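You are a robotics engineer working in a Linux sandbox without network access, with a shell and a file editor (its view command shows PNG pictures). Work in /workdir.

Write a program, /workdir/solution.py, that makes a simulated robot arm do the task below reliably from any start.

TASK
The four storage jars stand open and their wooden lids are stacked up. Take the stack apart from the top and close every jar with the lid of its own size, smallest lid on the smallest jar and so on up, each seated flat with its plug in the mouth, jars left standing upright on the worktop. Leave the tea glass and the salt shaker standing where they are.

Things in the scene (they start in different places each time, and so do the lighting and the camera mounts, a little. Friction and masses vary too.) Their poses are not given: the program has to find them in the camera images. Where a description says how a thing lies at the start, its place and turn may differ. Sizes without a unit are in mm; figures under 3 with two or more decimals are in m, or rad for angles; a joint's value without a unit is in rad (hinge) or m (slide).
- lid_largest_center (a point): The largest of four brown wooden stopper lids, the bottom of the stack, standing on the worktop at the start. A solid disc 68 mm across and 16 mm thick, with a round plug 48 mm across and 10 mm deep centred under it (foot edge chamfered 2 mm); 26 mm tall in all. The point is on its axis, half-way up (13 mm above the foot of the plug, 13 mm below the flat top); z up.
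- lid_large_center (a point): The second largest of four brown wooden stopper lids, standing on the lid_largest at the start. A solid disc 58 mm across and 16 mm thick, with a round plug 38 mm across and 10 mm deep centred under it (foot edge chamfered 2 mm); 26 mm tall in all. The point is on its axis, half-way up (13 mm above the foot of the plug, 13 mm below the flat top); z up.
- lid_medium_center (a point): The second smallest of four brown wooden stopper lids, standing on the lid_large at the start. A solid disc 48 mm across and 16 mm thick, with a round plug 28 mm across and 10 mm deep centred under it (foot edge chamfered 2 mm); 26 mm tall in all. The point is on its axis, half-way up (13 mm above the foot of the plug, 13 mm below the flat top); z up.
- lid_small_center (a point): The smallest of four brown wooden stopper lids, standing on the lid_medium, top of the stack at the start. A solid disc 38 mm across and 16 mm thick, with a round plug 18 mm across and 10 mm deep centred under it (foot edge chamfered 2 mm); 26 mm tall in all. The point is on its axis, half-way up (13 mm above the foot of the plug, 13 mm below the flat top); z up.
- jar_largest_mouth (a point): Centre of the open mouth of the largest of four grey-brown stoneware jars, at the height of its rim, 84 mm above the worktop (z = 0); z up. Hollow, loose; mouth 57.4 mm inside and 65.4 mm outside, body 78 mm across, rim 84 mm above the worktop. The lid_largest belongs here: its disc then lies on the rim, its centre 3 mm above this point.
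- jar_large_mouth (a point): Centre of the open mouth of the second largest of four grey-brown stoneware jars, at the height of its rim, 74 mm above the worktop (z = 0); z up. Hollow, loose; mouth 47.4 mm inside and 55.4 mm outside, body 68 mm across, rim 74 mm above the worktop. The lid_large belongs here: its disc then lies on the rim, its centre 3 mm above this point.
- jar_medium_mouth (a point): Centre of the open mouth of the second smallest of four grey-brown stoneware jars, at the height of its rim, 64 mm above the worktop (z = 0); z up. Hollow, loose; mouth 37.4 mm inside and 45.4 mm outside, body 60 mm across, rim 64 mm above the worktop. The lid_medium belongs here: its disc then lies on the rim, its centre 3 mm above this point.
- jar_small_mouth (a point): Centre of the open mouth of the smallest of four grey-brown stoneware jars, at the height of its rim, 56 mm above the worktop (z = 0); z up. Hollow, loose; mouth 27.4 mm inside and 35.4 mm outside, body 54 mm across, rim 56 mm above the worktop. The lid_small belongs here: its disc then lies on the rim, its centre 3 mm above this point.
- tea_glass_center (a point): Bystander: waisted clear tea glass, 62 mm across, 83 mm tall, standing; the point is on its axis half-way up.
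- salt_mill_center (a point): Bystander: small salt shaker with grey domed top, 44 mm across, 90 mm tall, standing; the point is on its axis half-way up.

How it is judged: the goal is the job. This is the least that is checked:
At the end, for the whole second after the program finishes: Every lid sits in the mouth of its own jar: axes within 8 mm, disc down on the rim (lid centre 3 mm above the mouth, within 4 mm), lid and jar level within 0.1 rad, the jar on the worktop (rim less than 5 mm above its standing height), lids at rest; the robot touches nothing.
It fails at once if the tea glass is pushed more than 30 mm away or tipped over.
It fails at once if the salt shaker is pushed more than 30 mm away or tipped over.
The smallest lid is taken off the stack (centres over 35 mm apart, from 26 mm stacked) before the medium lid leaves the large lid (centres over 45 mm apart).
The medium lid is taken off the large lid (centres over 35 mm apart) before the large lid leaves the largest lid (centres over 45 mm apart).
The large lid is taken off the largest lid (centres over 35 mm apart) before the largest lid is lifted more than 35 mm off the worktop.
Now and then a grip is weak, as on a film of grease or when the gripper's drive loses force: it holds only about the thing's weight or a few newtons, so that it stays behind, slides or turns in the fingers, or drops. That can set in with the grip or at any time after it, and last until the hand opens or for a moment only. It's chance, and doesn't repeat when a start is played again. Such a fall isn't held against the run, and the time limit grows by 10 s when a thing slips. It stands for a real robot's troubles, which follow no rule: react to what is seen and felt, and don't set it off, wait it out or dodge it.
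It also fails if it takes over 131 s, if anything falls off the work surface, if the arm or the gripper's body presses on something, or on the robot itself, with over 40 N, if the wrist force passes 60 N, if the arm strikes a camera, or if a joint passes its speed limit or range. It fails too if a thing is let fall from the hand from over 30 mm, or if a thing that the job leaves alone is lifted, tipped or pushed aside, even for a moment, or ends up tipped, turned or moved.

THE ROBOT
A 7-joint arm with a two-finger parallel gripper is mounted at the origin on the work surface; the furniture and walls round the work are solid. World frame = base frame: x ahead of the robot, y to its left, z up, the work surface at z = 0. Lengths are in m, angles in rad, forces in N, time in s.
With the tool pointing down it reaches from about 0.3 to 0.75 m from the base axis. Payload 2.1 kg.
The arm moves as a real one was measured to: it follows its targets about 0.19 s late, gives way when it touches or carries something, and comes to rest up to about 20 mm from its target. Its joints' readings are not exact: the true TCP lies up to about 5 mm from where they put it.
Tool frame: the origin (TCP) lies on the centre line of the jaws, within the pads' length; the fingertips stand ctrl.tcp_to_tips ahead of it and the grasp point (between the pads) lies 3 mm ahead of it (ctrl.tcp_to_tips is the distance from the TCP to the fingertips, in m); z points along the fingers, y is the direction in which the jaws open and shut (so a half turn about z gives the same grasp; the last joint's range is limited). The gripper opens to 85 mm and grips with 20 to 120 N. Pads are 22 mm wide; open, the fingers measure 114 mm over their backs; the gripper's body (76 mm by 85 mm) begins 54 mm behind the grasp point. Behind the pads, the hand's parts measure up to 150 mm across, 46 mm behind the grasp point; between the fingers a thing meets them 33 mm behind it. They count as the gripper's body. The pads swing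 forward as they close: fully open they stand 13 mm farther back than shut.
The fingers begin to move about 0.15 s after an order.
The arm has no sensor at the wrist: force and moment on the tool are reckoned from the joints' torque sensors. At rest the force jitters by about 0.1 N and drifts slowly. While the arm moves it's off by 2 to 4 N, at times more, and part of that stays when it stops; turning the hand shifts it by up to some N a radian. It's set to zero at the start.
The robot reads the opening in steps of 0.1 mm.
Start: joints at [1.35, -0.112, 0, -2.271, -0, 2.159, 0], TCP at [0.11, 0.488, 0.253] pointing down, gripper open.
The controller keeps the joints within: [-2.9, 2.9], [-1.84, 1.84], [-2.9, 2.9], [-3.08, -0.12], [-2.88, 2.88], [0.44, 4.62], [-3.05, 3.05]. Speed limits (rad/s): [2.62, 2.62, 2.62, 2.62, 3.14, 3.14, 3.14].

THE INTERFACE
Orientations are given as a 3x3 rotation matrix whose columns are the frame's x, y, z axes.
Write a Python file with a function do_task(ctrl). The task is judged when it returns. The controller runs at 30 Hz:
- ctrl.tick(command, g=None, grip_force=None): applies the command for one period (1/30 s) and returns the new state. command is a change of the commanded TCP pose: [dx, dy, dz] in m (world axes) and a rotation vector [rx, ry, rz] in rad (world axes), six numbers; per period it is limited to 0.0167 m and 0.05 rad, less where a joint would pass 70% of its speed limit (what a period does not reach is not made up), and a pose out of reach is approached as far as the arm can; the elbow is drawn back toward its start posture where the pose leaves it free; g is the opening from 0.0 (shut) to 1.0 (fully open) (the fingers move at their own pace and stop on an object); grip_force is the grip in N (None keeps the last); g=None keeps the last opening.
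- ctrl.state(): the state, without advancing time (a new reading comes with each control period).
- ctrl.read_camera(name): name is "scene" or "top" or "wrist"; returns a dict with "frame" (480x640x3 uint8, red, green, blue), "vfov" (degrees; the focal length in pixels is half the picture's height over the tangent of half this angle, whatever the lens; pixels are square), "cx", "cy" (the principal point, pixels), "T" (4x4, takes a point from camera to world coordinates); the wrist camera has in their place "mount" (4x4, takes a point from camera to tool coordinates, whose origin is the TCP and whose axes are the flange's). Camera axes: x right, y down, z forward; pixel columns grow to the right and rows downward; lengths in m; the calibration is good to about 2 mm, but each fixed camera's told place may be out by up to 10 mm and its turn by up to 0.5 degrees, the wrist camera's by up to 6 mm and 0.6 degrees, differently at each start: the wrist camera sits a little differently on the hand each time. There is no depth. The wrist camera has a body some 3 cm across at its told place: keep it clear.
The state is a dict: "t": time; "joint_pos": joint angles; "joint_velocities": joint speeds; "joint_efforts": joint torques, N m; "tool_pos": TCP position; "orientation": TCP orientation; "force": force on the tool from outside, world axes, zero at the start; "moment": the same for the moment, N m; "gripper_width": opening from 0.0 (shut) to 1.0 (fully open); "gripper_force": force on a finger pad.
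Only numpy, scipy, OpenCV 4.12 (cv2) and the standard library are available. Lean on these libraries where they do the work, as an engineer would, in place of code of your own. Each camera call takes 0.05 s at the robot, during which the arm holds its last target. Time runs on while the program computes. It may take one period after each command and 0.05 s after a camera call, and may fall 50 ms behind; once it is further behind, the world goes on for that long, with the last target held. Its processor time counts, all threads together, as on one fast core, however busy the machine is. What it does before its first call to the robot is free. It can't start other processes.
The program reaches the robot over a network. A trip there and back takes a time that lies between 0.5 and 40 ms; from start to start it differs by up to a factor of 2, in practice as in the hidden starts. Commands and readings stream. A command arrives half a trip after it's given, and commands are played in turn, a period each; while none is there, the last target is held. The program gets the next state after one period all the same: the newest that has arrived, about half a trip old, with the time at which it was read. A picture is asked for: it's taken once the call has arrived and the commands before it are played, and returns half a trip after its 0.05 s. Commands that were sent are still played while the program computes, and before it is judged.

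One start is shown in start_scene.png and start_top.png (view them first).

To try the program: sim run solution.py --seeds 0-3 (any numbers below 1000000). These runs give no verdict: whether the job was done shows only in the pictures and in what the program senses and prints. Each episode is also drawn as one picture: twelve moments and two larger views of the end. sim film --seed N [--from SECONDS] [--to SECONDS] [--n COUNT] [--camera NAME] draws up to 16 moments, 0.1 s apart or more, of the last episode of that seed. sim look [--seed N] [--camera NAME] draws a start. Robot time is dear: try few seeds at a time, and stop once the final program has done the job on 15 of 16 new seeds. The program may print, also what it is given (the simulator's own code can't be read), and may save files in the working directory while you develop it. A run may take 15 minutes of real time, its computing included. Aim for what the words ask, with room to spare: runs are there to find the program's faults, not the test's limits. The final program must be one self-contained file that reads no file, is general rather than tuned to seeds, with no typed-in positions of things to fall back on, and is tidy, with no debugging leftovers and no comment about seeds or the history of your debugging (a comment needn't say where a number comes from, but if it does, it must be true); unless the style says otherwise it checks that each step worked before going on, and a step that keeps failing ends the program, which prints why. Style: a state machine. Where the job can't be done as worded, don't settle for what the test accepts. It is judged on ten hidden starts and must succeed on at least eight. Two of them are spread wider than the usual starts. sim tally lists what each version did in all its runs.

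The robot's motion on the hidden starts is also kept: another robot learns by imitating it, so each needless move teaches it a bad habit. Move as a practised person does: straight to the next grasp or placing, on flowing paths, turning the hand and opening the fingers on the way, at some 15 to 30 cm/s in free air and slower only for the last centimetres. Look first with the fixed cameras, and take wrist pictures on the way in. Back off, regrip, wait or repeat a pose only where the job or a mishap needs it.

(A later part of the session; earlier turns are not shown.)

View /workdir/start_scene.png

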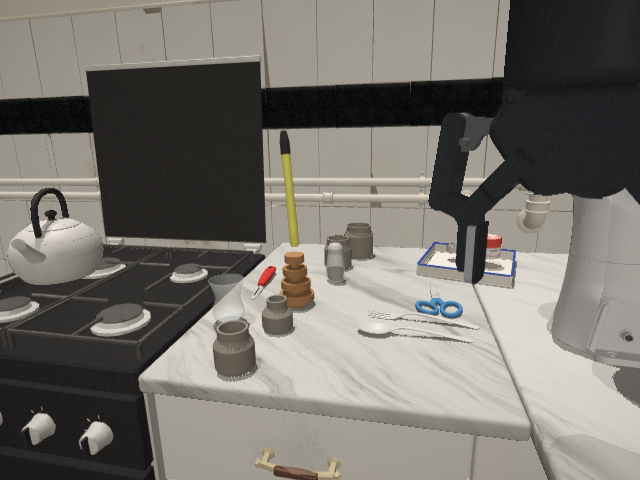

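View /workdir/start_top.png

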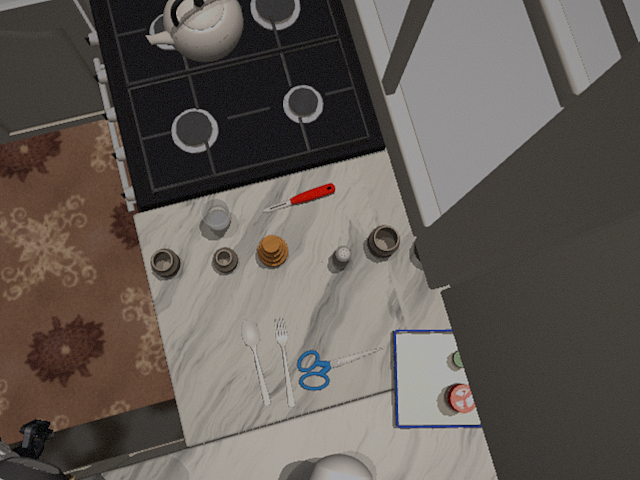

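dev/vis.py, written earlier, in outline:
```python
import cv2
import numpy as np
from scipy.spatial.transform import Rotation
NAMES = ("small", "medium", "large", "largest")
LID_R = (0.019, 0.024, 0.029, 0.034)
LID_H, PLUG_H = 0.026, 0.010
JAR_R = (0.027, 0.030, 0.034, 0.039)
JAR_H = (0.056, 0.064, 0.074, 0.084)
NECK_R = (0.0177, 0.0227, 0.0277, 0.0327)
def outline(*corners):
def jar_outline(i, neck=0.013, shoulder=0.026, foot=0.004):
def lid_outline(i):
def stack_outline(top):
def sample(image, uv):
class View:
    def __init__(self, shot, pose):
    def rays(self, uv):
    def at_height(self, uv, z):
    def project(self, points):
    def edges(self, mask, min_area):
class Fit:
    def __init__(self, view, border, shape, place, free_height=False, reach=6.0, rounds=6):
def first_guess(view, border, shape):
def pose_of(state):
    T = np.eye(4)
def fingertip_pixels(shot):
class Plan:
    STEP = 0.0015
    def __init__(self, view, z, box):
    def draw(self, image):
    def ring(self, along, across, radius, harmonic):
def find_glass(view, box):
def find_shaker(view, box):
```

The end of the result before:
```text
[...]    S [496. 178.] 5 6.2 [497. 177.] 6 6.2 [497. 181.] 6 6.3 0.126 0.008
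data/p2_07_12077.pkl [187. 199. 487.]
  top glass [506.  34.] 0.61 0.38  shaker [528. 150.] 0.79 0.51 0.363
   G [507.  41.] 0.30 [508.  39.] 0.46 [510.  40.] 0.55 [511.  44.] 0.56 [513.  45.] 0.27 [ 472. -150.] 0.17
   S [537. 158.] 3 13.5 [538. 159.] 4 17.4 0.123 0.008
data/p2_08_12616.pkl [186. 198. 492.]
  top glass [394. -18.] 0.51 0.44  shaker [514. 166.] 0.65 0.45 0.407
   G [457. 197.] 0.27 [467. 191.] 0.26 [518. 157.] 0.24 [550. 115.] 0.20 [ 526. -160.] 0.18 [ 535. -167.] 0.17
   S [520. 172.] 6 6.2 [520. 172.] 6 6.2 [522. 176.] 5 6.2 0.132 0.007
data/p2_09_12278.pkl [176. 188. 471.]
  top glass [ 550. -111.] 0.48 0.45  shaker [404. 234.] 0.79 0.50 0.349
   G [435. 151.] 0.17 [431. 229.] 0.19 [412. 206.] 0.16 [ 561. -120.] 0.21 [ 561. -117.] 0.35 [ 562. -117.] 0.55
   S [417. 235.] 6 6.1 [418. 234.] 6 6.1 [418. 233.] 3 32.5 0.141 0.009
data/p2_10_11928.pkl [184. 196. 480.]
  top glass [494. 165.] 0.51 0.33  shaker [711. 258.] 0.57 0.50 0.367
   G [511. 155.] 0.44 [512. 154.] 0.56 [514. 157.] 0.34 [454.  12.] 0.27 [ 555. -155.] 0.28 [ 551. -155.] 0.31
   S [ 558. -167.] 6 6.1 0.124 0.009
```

```bash
cd /workdir; cat > dev/t6.py <<'E'
import sys; sys.path.insert(0,'dev')
from vis import *
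import pickle,glob
ims=[];raw=[]
for f,js in (('data/p3_00_14122.pkl',(-1,-2)),('data/p2_04_11898.pkl',(-1,)),('data/p2_04_11898.pkl',(0,))):
  log,pics=pickle.load(open(f,'rb'))
  for j in js:
    c=pics[j]; 
    if j==0: T=c['T']
    else:
        T=pose_of(c['s1']); T[:3,:3]=Rotation.from_rotvec([0,0,.038]).as_matrix()@T[:3,:3]; T=T@c['mount']
    v=View(c,T); xs=np.arange(.85,.25,-.001); ys=np.arange(0,-.5,-.001)
    X,Y=np.meshgrid(xs,ys,indexing='ij')
    im=cv2.remap(v.frame[...,::-1].copy(),v.project(np.stack([X,Y,0*X],-1)).astype('f4'),None,cv2.INTER_CUBIC)
    for i in range(50,600,100): cv2.line(im,(0,i),(1100,i),(0,255,0),1); cv2.putText(im,'%.2f'%xs[i],(0,i-2),0,.5,(0,0,255))
    for i in range(0,500,100): cv2.line(im,(i,0),(i,1000),(0,255,0),1); cv2.putText(im,'%.1f'%ys[i],(i,12),0,.5,(0,0,255))
    ims.append(im); raw.append(cv2.resize(c['frame'][...,::-1],(500,375))); print(T[:3,3])
cv2.imwrite('o.png',np.vstack([np.hstack(ims),np.hstack(raw)]))
E
python3 dev/t6.py; sim look --seed 11 --camera side; sim film --seed 5 --from 17 --to 18 --n 1 --camera scene
```

View /workdir/o.png

```text
[ 0.50816355 -0.08133306  0.35431945]
[ 0.52762181 -0.09223616  0.3519111 ]
[ 0.49579021 -0.12911513  0.30536501]
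[0.11898574 0.7636146  0.35629577]
picture: /workdir/pics/part_0_5.png
refused: cameras: scene, top, wrist
```

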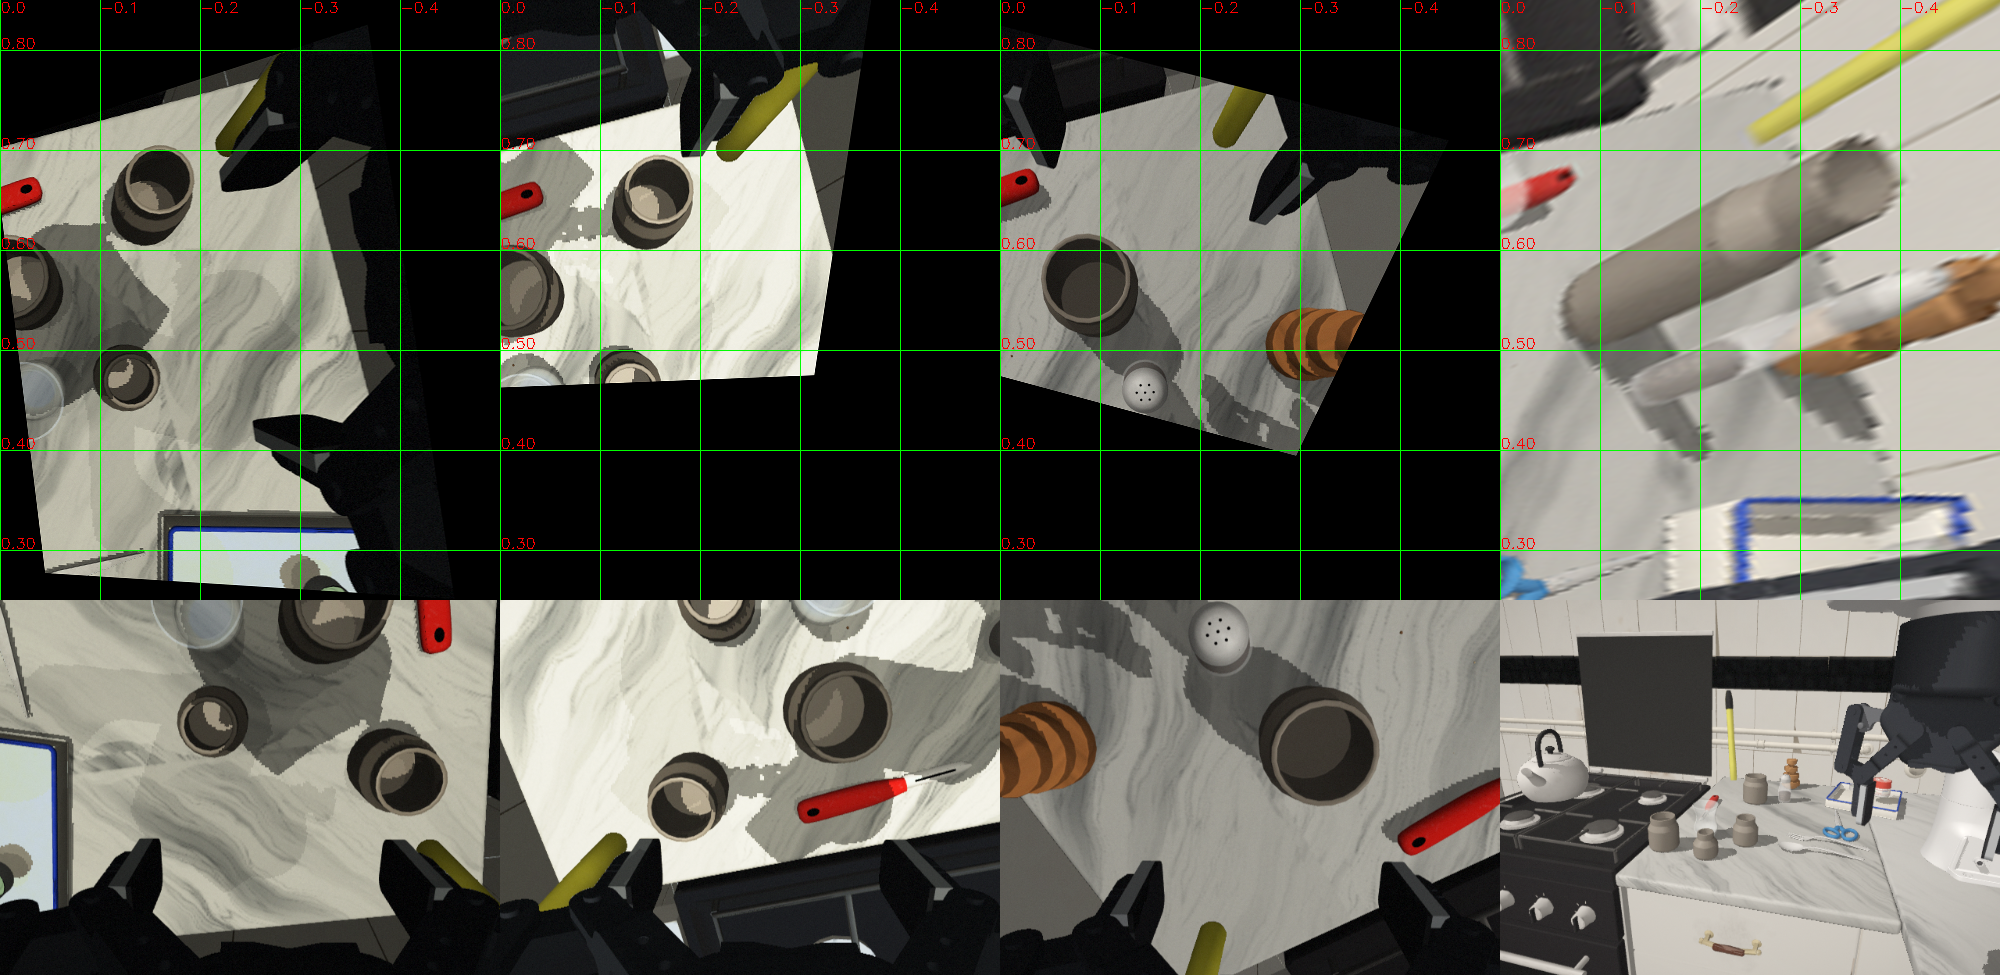

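```bash
cd /workdir; cat > dev/p4.py <<'E'
import numpy as np, pickle
from scipy.spatial.transform import Rotation as Rot
def do_task(ctrl):
    pics=[]
    def snap(n):
        a=ctrl.state(); c=ctrl.read_camera(n); c['name']=n; c['s0']=a; c['s1']=ctrl.state(); pics.append(c)
    def ori(y,t): return Rot.from_euler('z',y)*Rot.from_euler('y',-t)*Rot.from_euler('x',np.pi)
    q=np.array([0.11,0.488,0.253,1.35,0])
    def go(g,T):
        nonlocal q
        q0=q.copy(); n=int(T*30)
        for i in range(1,n+14):
            u=min(1,i/n); u=u*u*(3-2*u); qn=q0+(np.array(g)-q0)*u
            ctrl.tick([*(qn-q)[:3],*(ori(*qn[3:])*ori(*q[3:]).inv()).as_rotvec()]); q=qn
        snap('wrist')
    go([.5,-.03,.22,-1.3,.9],3.2); go([.5,-.03,.33,-1.3,.9],.7); go([.5,-.03,.33,-1.3,1.4],.9); go([.5,-.03,.43,-1.3,1.4],.7)
    pickle.dump(pics,open('/workdir/data/p4.pkl','wb'))
E
sim run dev/p4.py --seeds 5; python3 -c "
import pickle,cv2,numpy as np
p=pickle.load(open('data/p4.pkl','rb')); a=[cv2.resize(c['frame'][...,::-1],None,fx=1.5,fy=1.5) for c in p]
cv2.imwrite('o.png',np.vstack([np.hstack(a[:2]),np.hstack(a[2:])]))"
```

View /workdir/o.png

```text
seed 5: ran (8.85 s)
  peaks (forces smoothed over 0.04 s; joint_speed as a share of its limit): {'wrist_N': 1.55, 'joint_speed': 0.44}
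seed 5 drawn, picture: /workdir/pics/film_18_5.png
1 run
```

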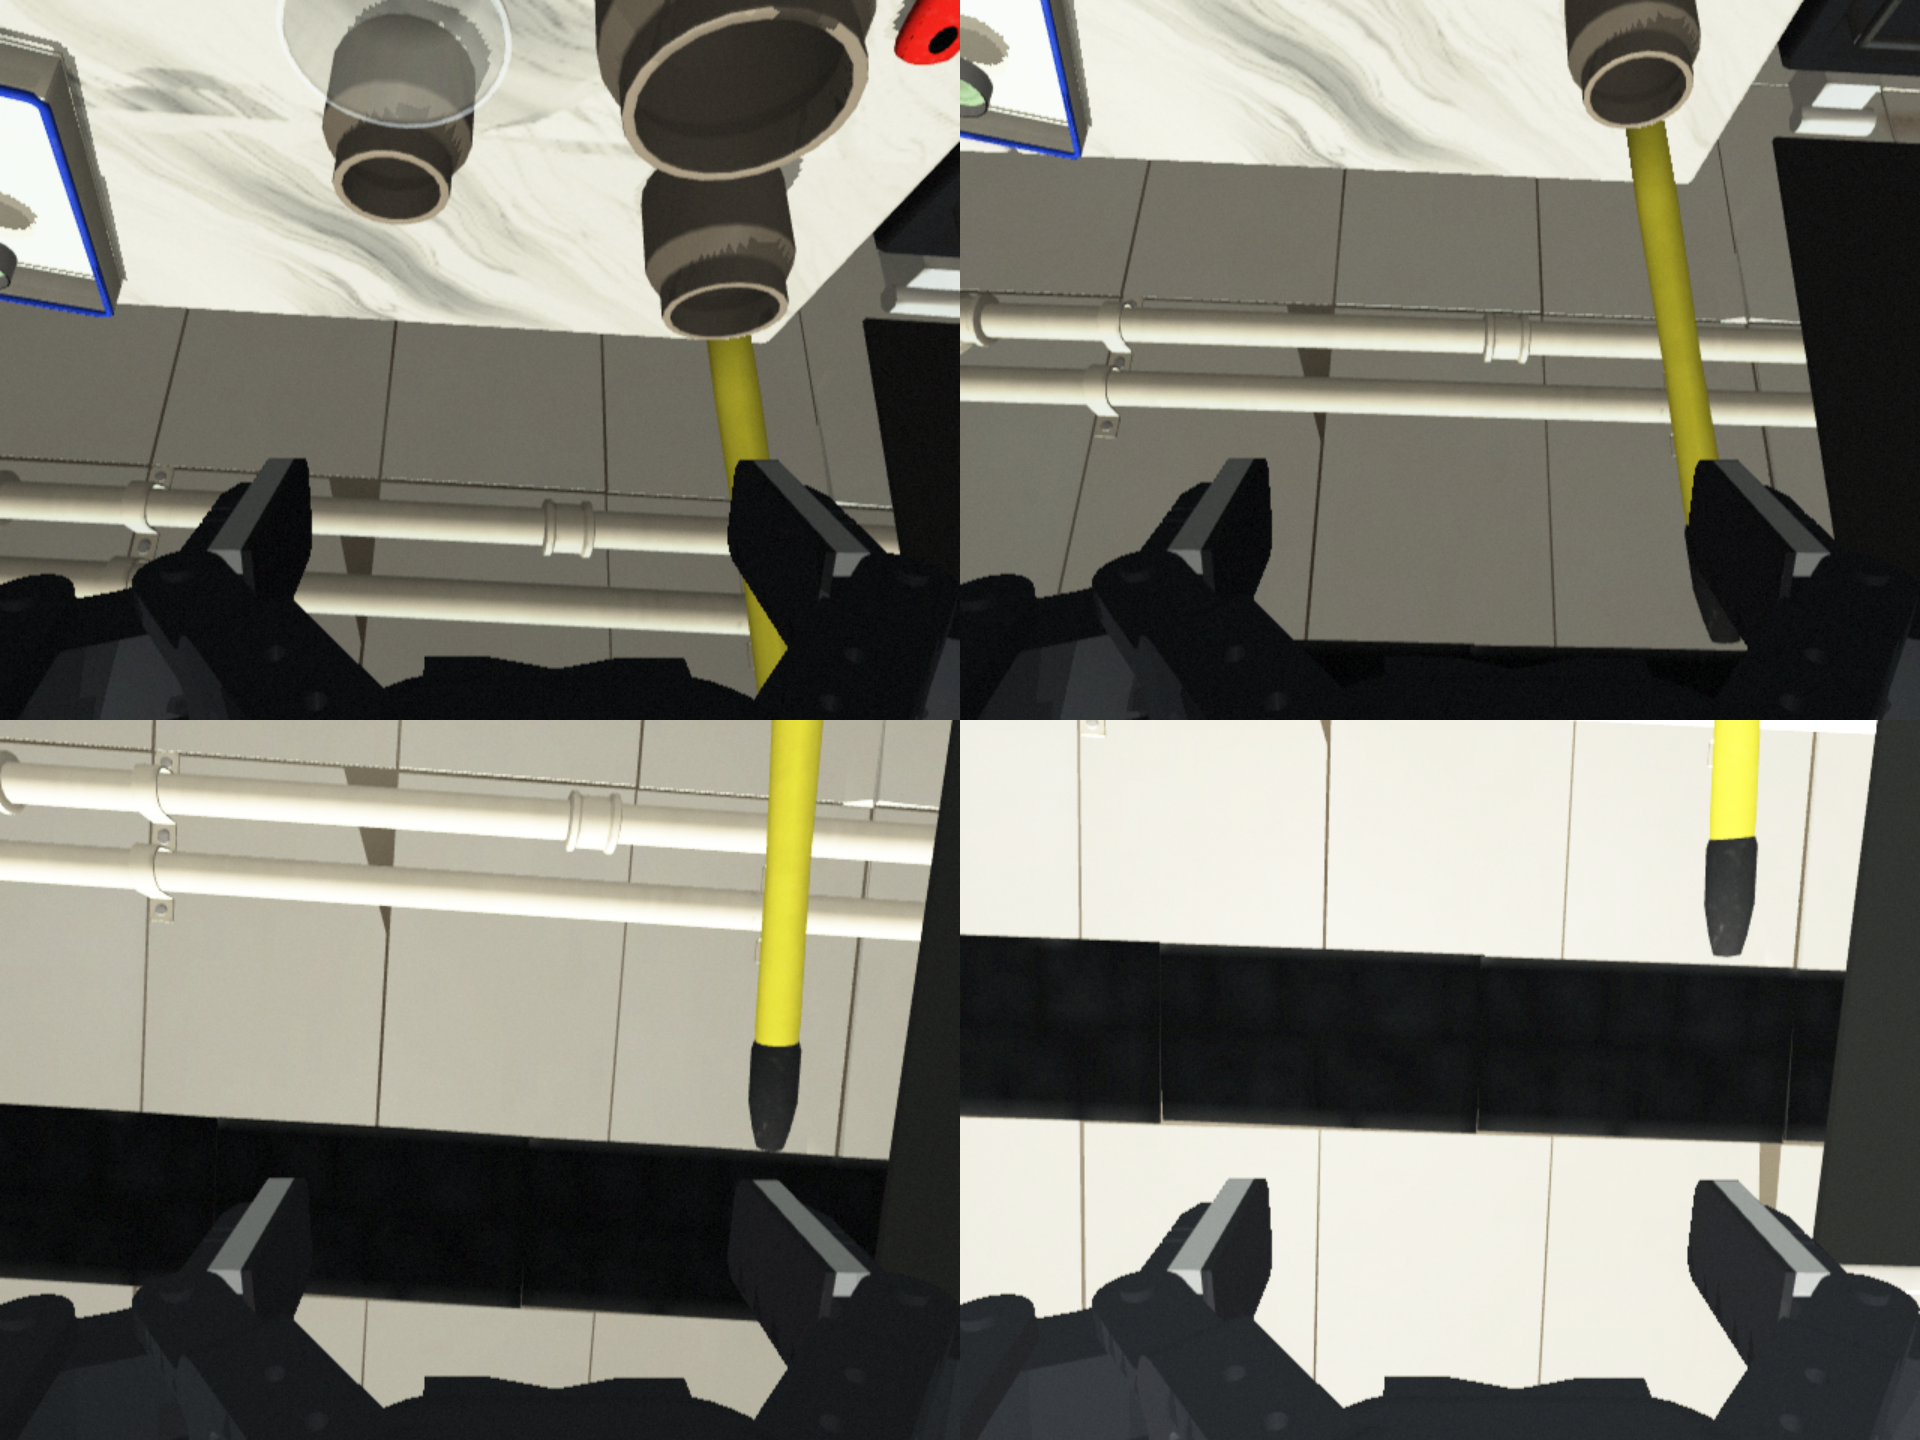

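```bash
cd /workdir; cat > dev/t7.py <<'E'
import sys; sys.path.insert(0,'dev')
from vis import *
import pickle
p=pickle.load(open('data/p4.pkl','rb'))
def tri(obs):
    A=np.zeros((3,3)); b=np.zeros(3)
    for k,u,v in obs:
        c=p[k]; T=pose_of(c['s1']); T[:3,:3]=T[:3,:3]@Rotation.from_rotvec([0,0,-.038]).as_matrix(); T=T@c['mount']
        f=240/np.tan(np.radians(c['vfov'])/2); d=T[:3,:3]@[((u%960)/1.5-c['cx'])/f,((v%720)/1.5-c['cy'])/f,1]; d/=np.linalg.norm(d)
        P=np.eye(3)-np.outer(d,d); A+=P; b+=P@T[:3,3]
    return np.linalg.solve(A,b).round(3)
print('coupling',tri([(0,568,528),(1,1507,337),(2,594,822)]))
print('screw',tri([(0,144,546),(1,1119,360),(2,164,835)]))
print('stick tip',tri([(1,1724,640),(2,769,1149),(3,1726,955)]))
print('stick band',tri([(2,777,1044),(3,1733,838)]))
print('tile',tri([(2,219,1120),(3,1160,943)]))
print('corner',tri([(0,768,343),(1,1689,182)]))
print('stove lid',tri([(0,864,320),(1,1774,138)]))
E
python3 dev/t7.py
```

```text
coupling [ 0.634 -0.306  0.148]
screw [ 0.389 -0.381  0.169]
stick tip [ 0.75  -0.272  0.338]
stick band [ 0.744 -0.264  0.275]
tile [ 0.426 -0.377  0.341]
corner [ 0.779 -0.281  0.007]
stove lid [ 0.785 -0.202  0.024]
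```

```bash
cd /workdir; cat > dev/t8.py <<'E'
import sys; sys.path.insert(0,'dev')
from vis import *
import pickle,glob
np.set_printoptions(precision=1,suppress=True,linewidth=190)
ims=[]
for f in sorted(glob.glob('data/p[12]_*')):
    log,pics=pickle.load(open(f,'rb')); c=[c for c in pics if c['name']=='wrist'][-1]
    v=View(c,pose_of(c['s1'])@c['mount']); v.free[300:]=0
    for b in v.edges(v.wood,3000):
        s=stack_outline(0); x=Fit(v,b,s,first_guess(v,b,s),free_height=True)
        print(f,x.place*1000,x.share,x.arc)
        n=len(lid_outline(0))
        for i in range(4):
            m=x.circle//n==i
            if m.sum()>8:
                y=Fit(v,(b[0][m],b[1][m]),lid_outline(i),x.place+(0,0,(3-i)*LID_H)); print('    ',i,m.sum(),(y.place-x.place)[:2]*1000,round(y.share,2),round(y.arc,2))
        im=cv2.resize(c['frame'][...,::-1],None,fx=3,fy=3,interpolation=cv2.INTER_CUBIC)
        for q,m in zip(b[0],x.miss): cv2.circle(im,tuple((q*3+1).round().astype(int)),2,(0,255,0) if abs(m)<1 else (0,0,255) if m>0 else (255,0,0),-1)
        ims.append(cv2.getRectSubPix(im,(620,520),tuple(b[0].mean(0)*3)))
cv2.imwrite('o.png',np.vstack([np.hstack(ims[:3]),np.hstack(ims[3:6])]))
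E
python3 dev/t8.py
```

View /workdir/o.png

```text
data/p1_2_314473.pkl [ 527.6 -168.7   -4.4] 0.5330205081585399 0.9583333333333334
     0 39 [0.  0.1] 0.74 0.5
     1 10 [ 1.7 -2.2] 0.56 0.17
     3 58 [-0.4 -0.3] 0.52 0.62
data/p2_00_11919.pkl [ 574.5 -189.7    0.5] 0.6085024869651229 0.6666666666666666
     2 9 [-1.9  0.4] 0.74 0.17
     3 64 [0.1 0.1] 0.75 0.62
data/p2_01_13731.pkl [ 618.6 -252.9   -0.5] 0.8950741148923834 0.2916666666666667
     3 24 [-0. -0.] 0.89 0.29
data/p2_04_11898.pkl [ 499.7 -293.7   -3.8] 0.8175855295417412 0.6666666666666666
     1 9 [0.2 1.4] 0.89 0.12
     2 13 [0.1 0.2] 0.83 0.12
     3 72 [-0. -0.] 0.85 0.62
data/p2_05_13495.pkl [ 471.  -241.1    6.5] 0.3804040179022576 0.75
     0 16 [2.4 2.3] 0.43 0.25
     1 15 [2.9 3.2] 0.54 0.21
     2 11 [1.5 3.3] 0.6 0.21
     3 57 [-0.4  0.1] 0.61 0.58
data/p2_06_13017.pkl [ 545.4 -205.2   -1.6] 0.5633738033184689 0.9166666666666666
     0 30 [-0.   0.1] 0.81 0.42
     1 11 [ 0.4 -1.6] 0.75 0.17
     2 10 [-0.3 -1.1] 0.79 0.12
     3 66 [ 0.3 -0.1] 0.65 0.62
data/p2_07_12077.pkl [525.9 -75.6   0.6] 0.8072764791195095 1.0
     0 40 [-0.1  0. ] 0.85 0.46
     3 74 [0. 0.] 0.88 0.67
data/p2_08_12616.pkl [ 449.  -166.4    6.3] 0.7757330084417947 0.625
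     0 15 [-0.3 -0. ] 0.83 0.21
     3 58 [-0.  0.] 0.86 0.46
data/p2_09_12278.pkl [ 486.8 -211.3   -2. ] 0.40024568677472316 0.9166666666666666
     0 43 [-0.8  0.2] 0.88 0.5
     1 12 [-0.6  0. ] 0.61 0.17
     2 10 [ 0.3 -1.6] 0.8 0.17
     3 73 [0.5 0. ] 0.63 0.58
```

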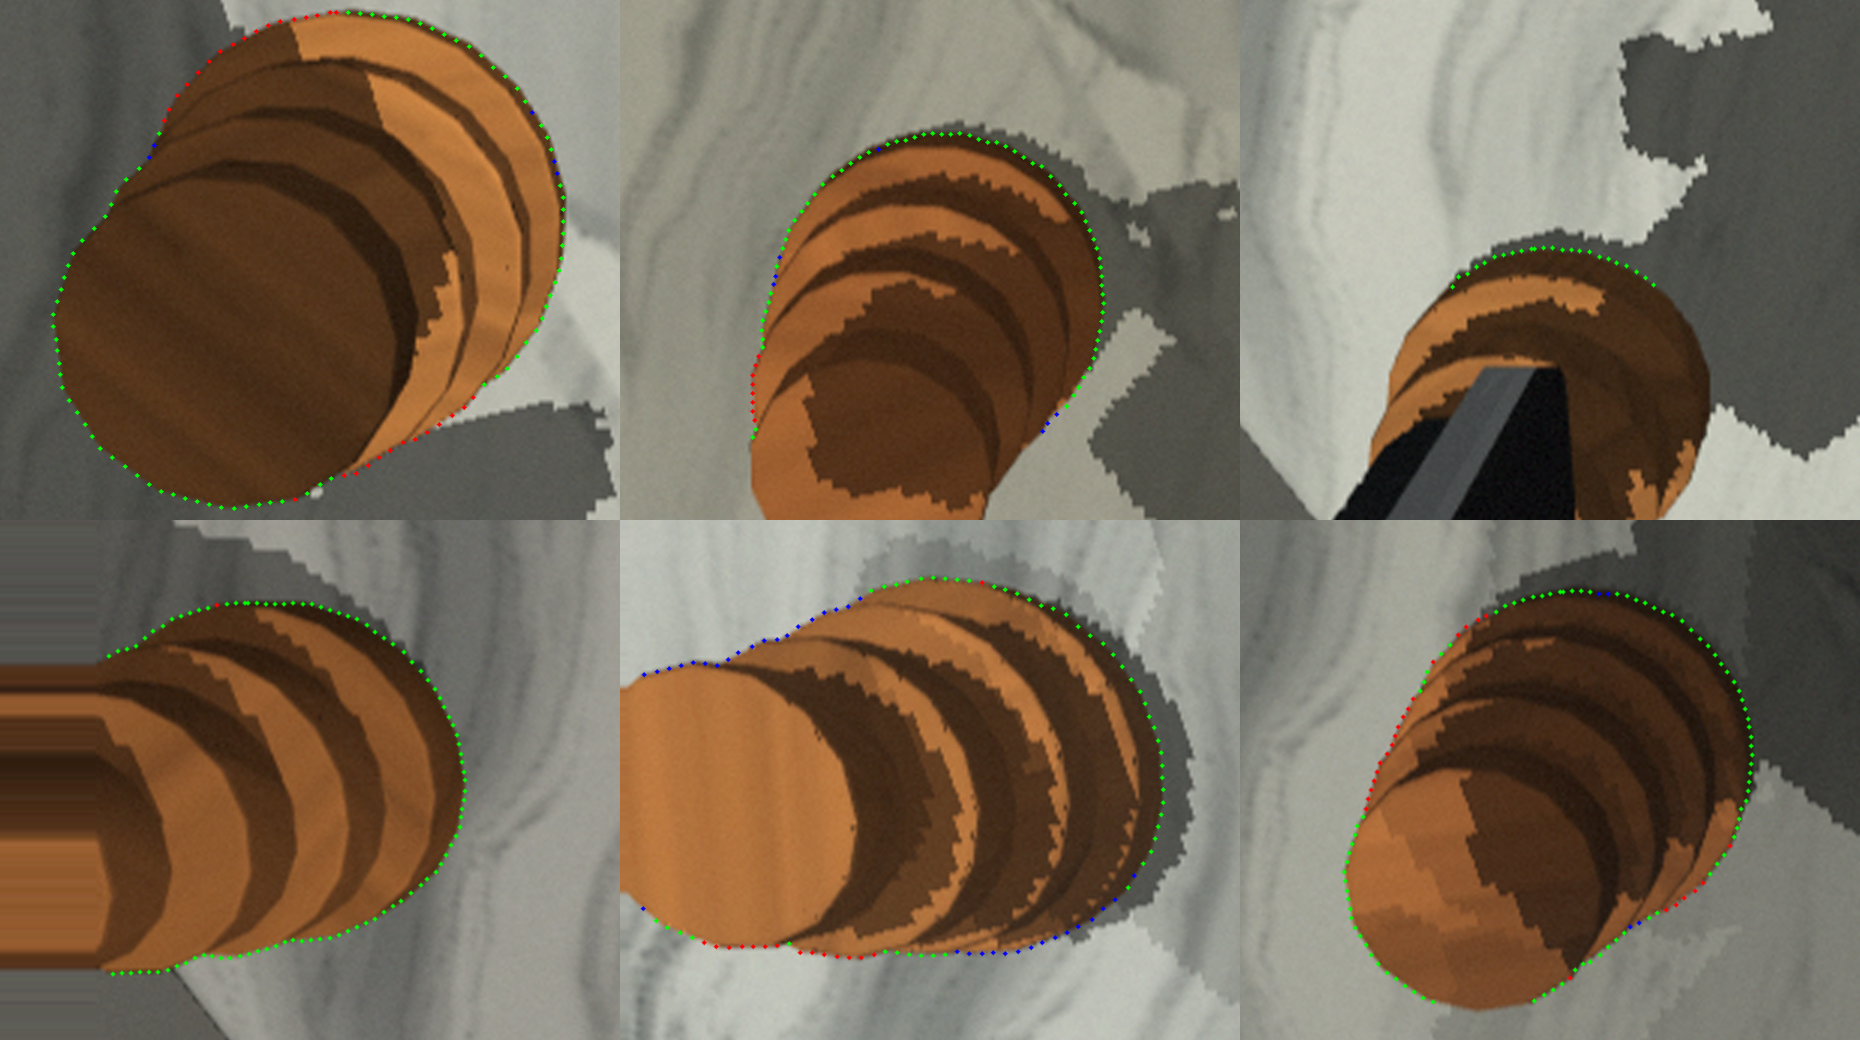

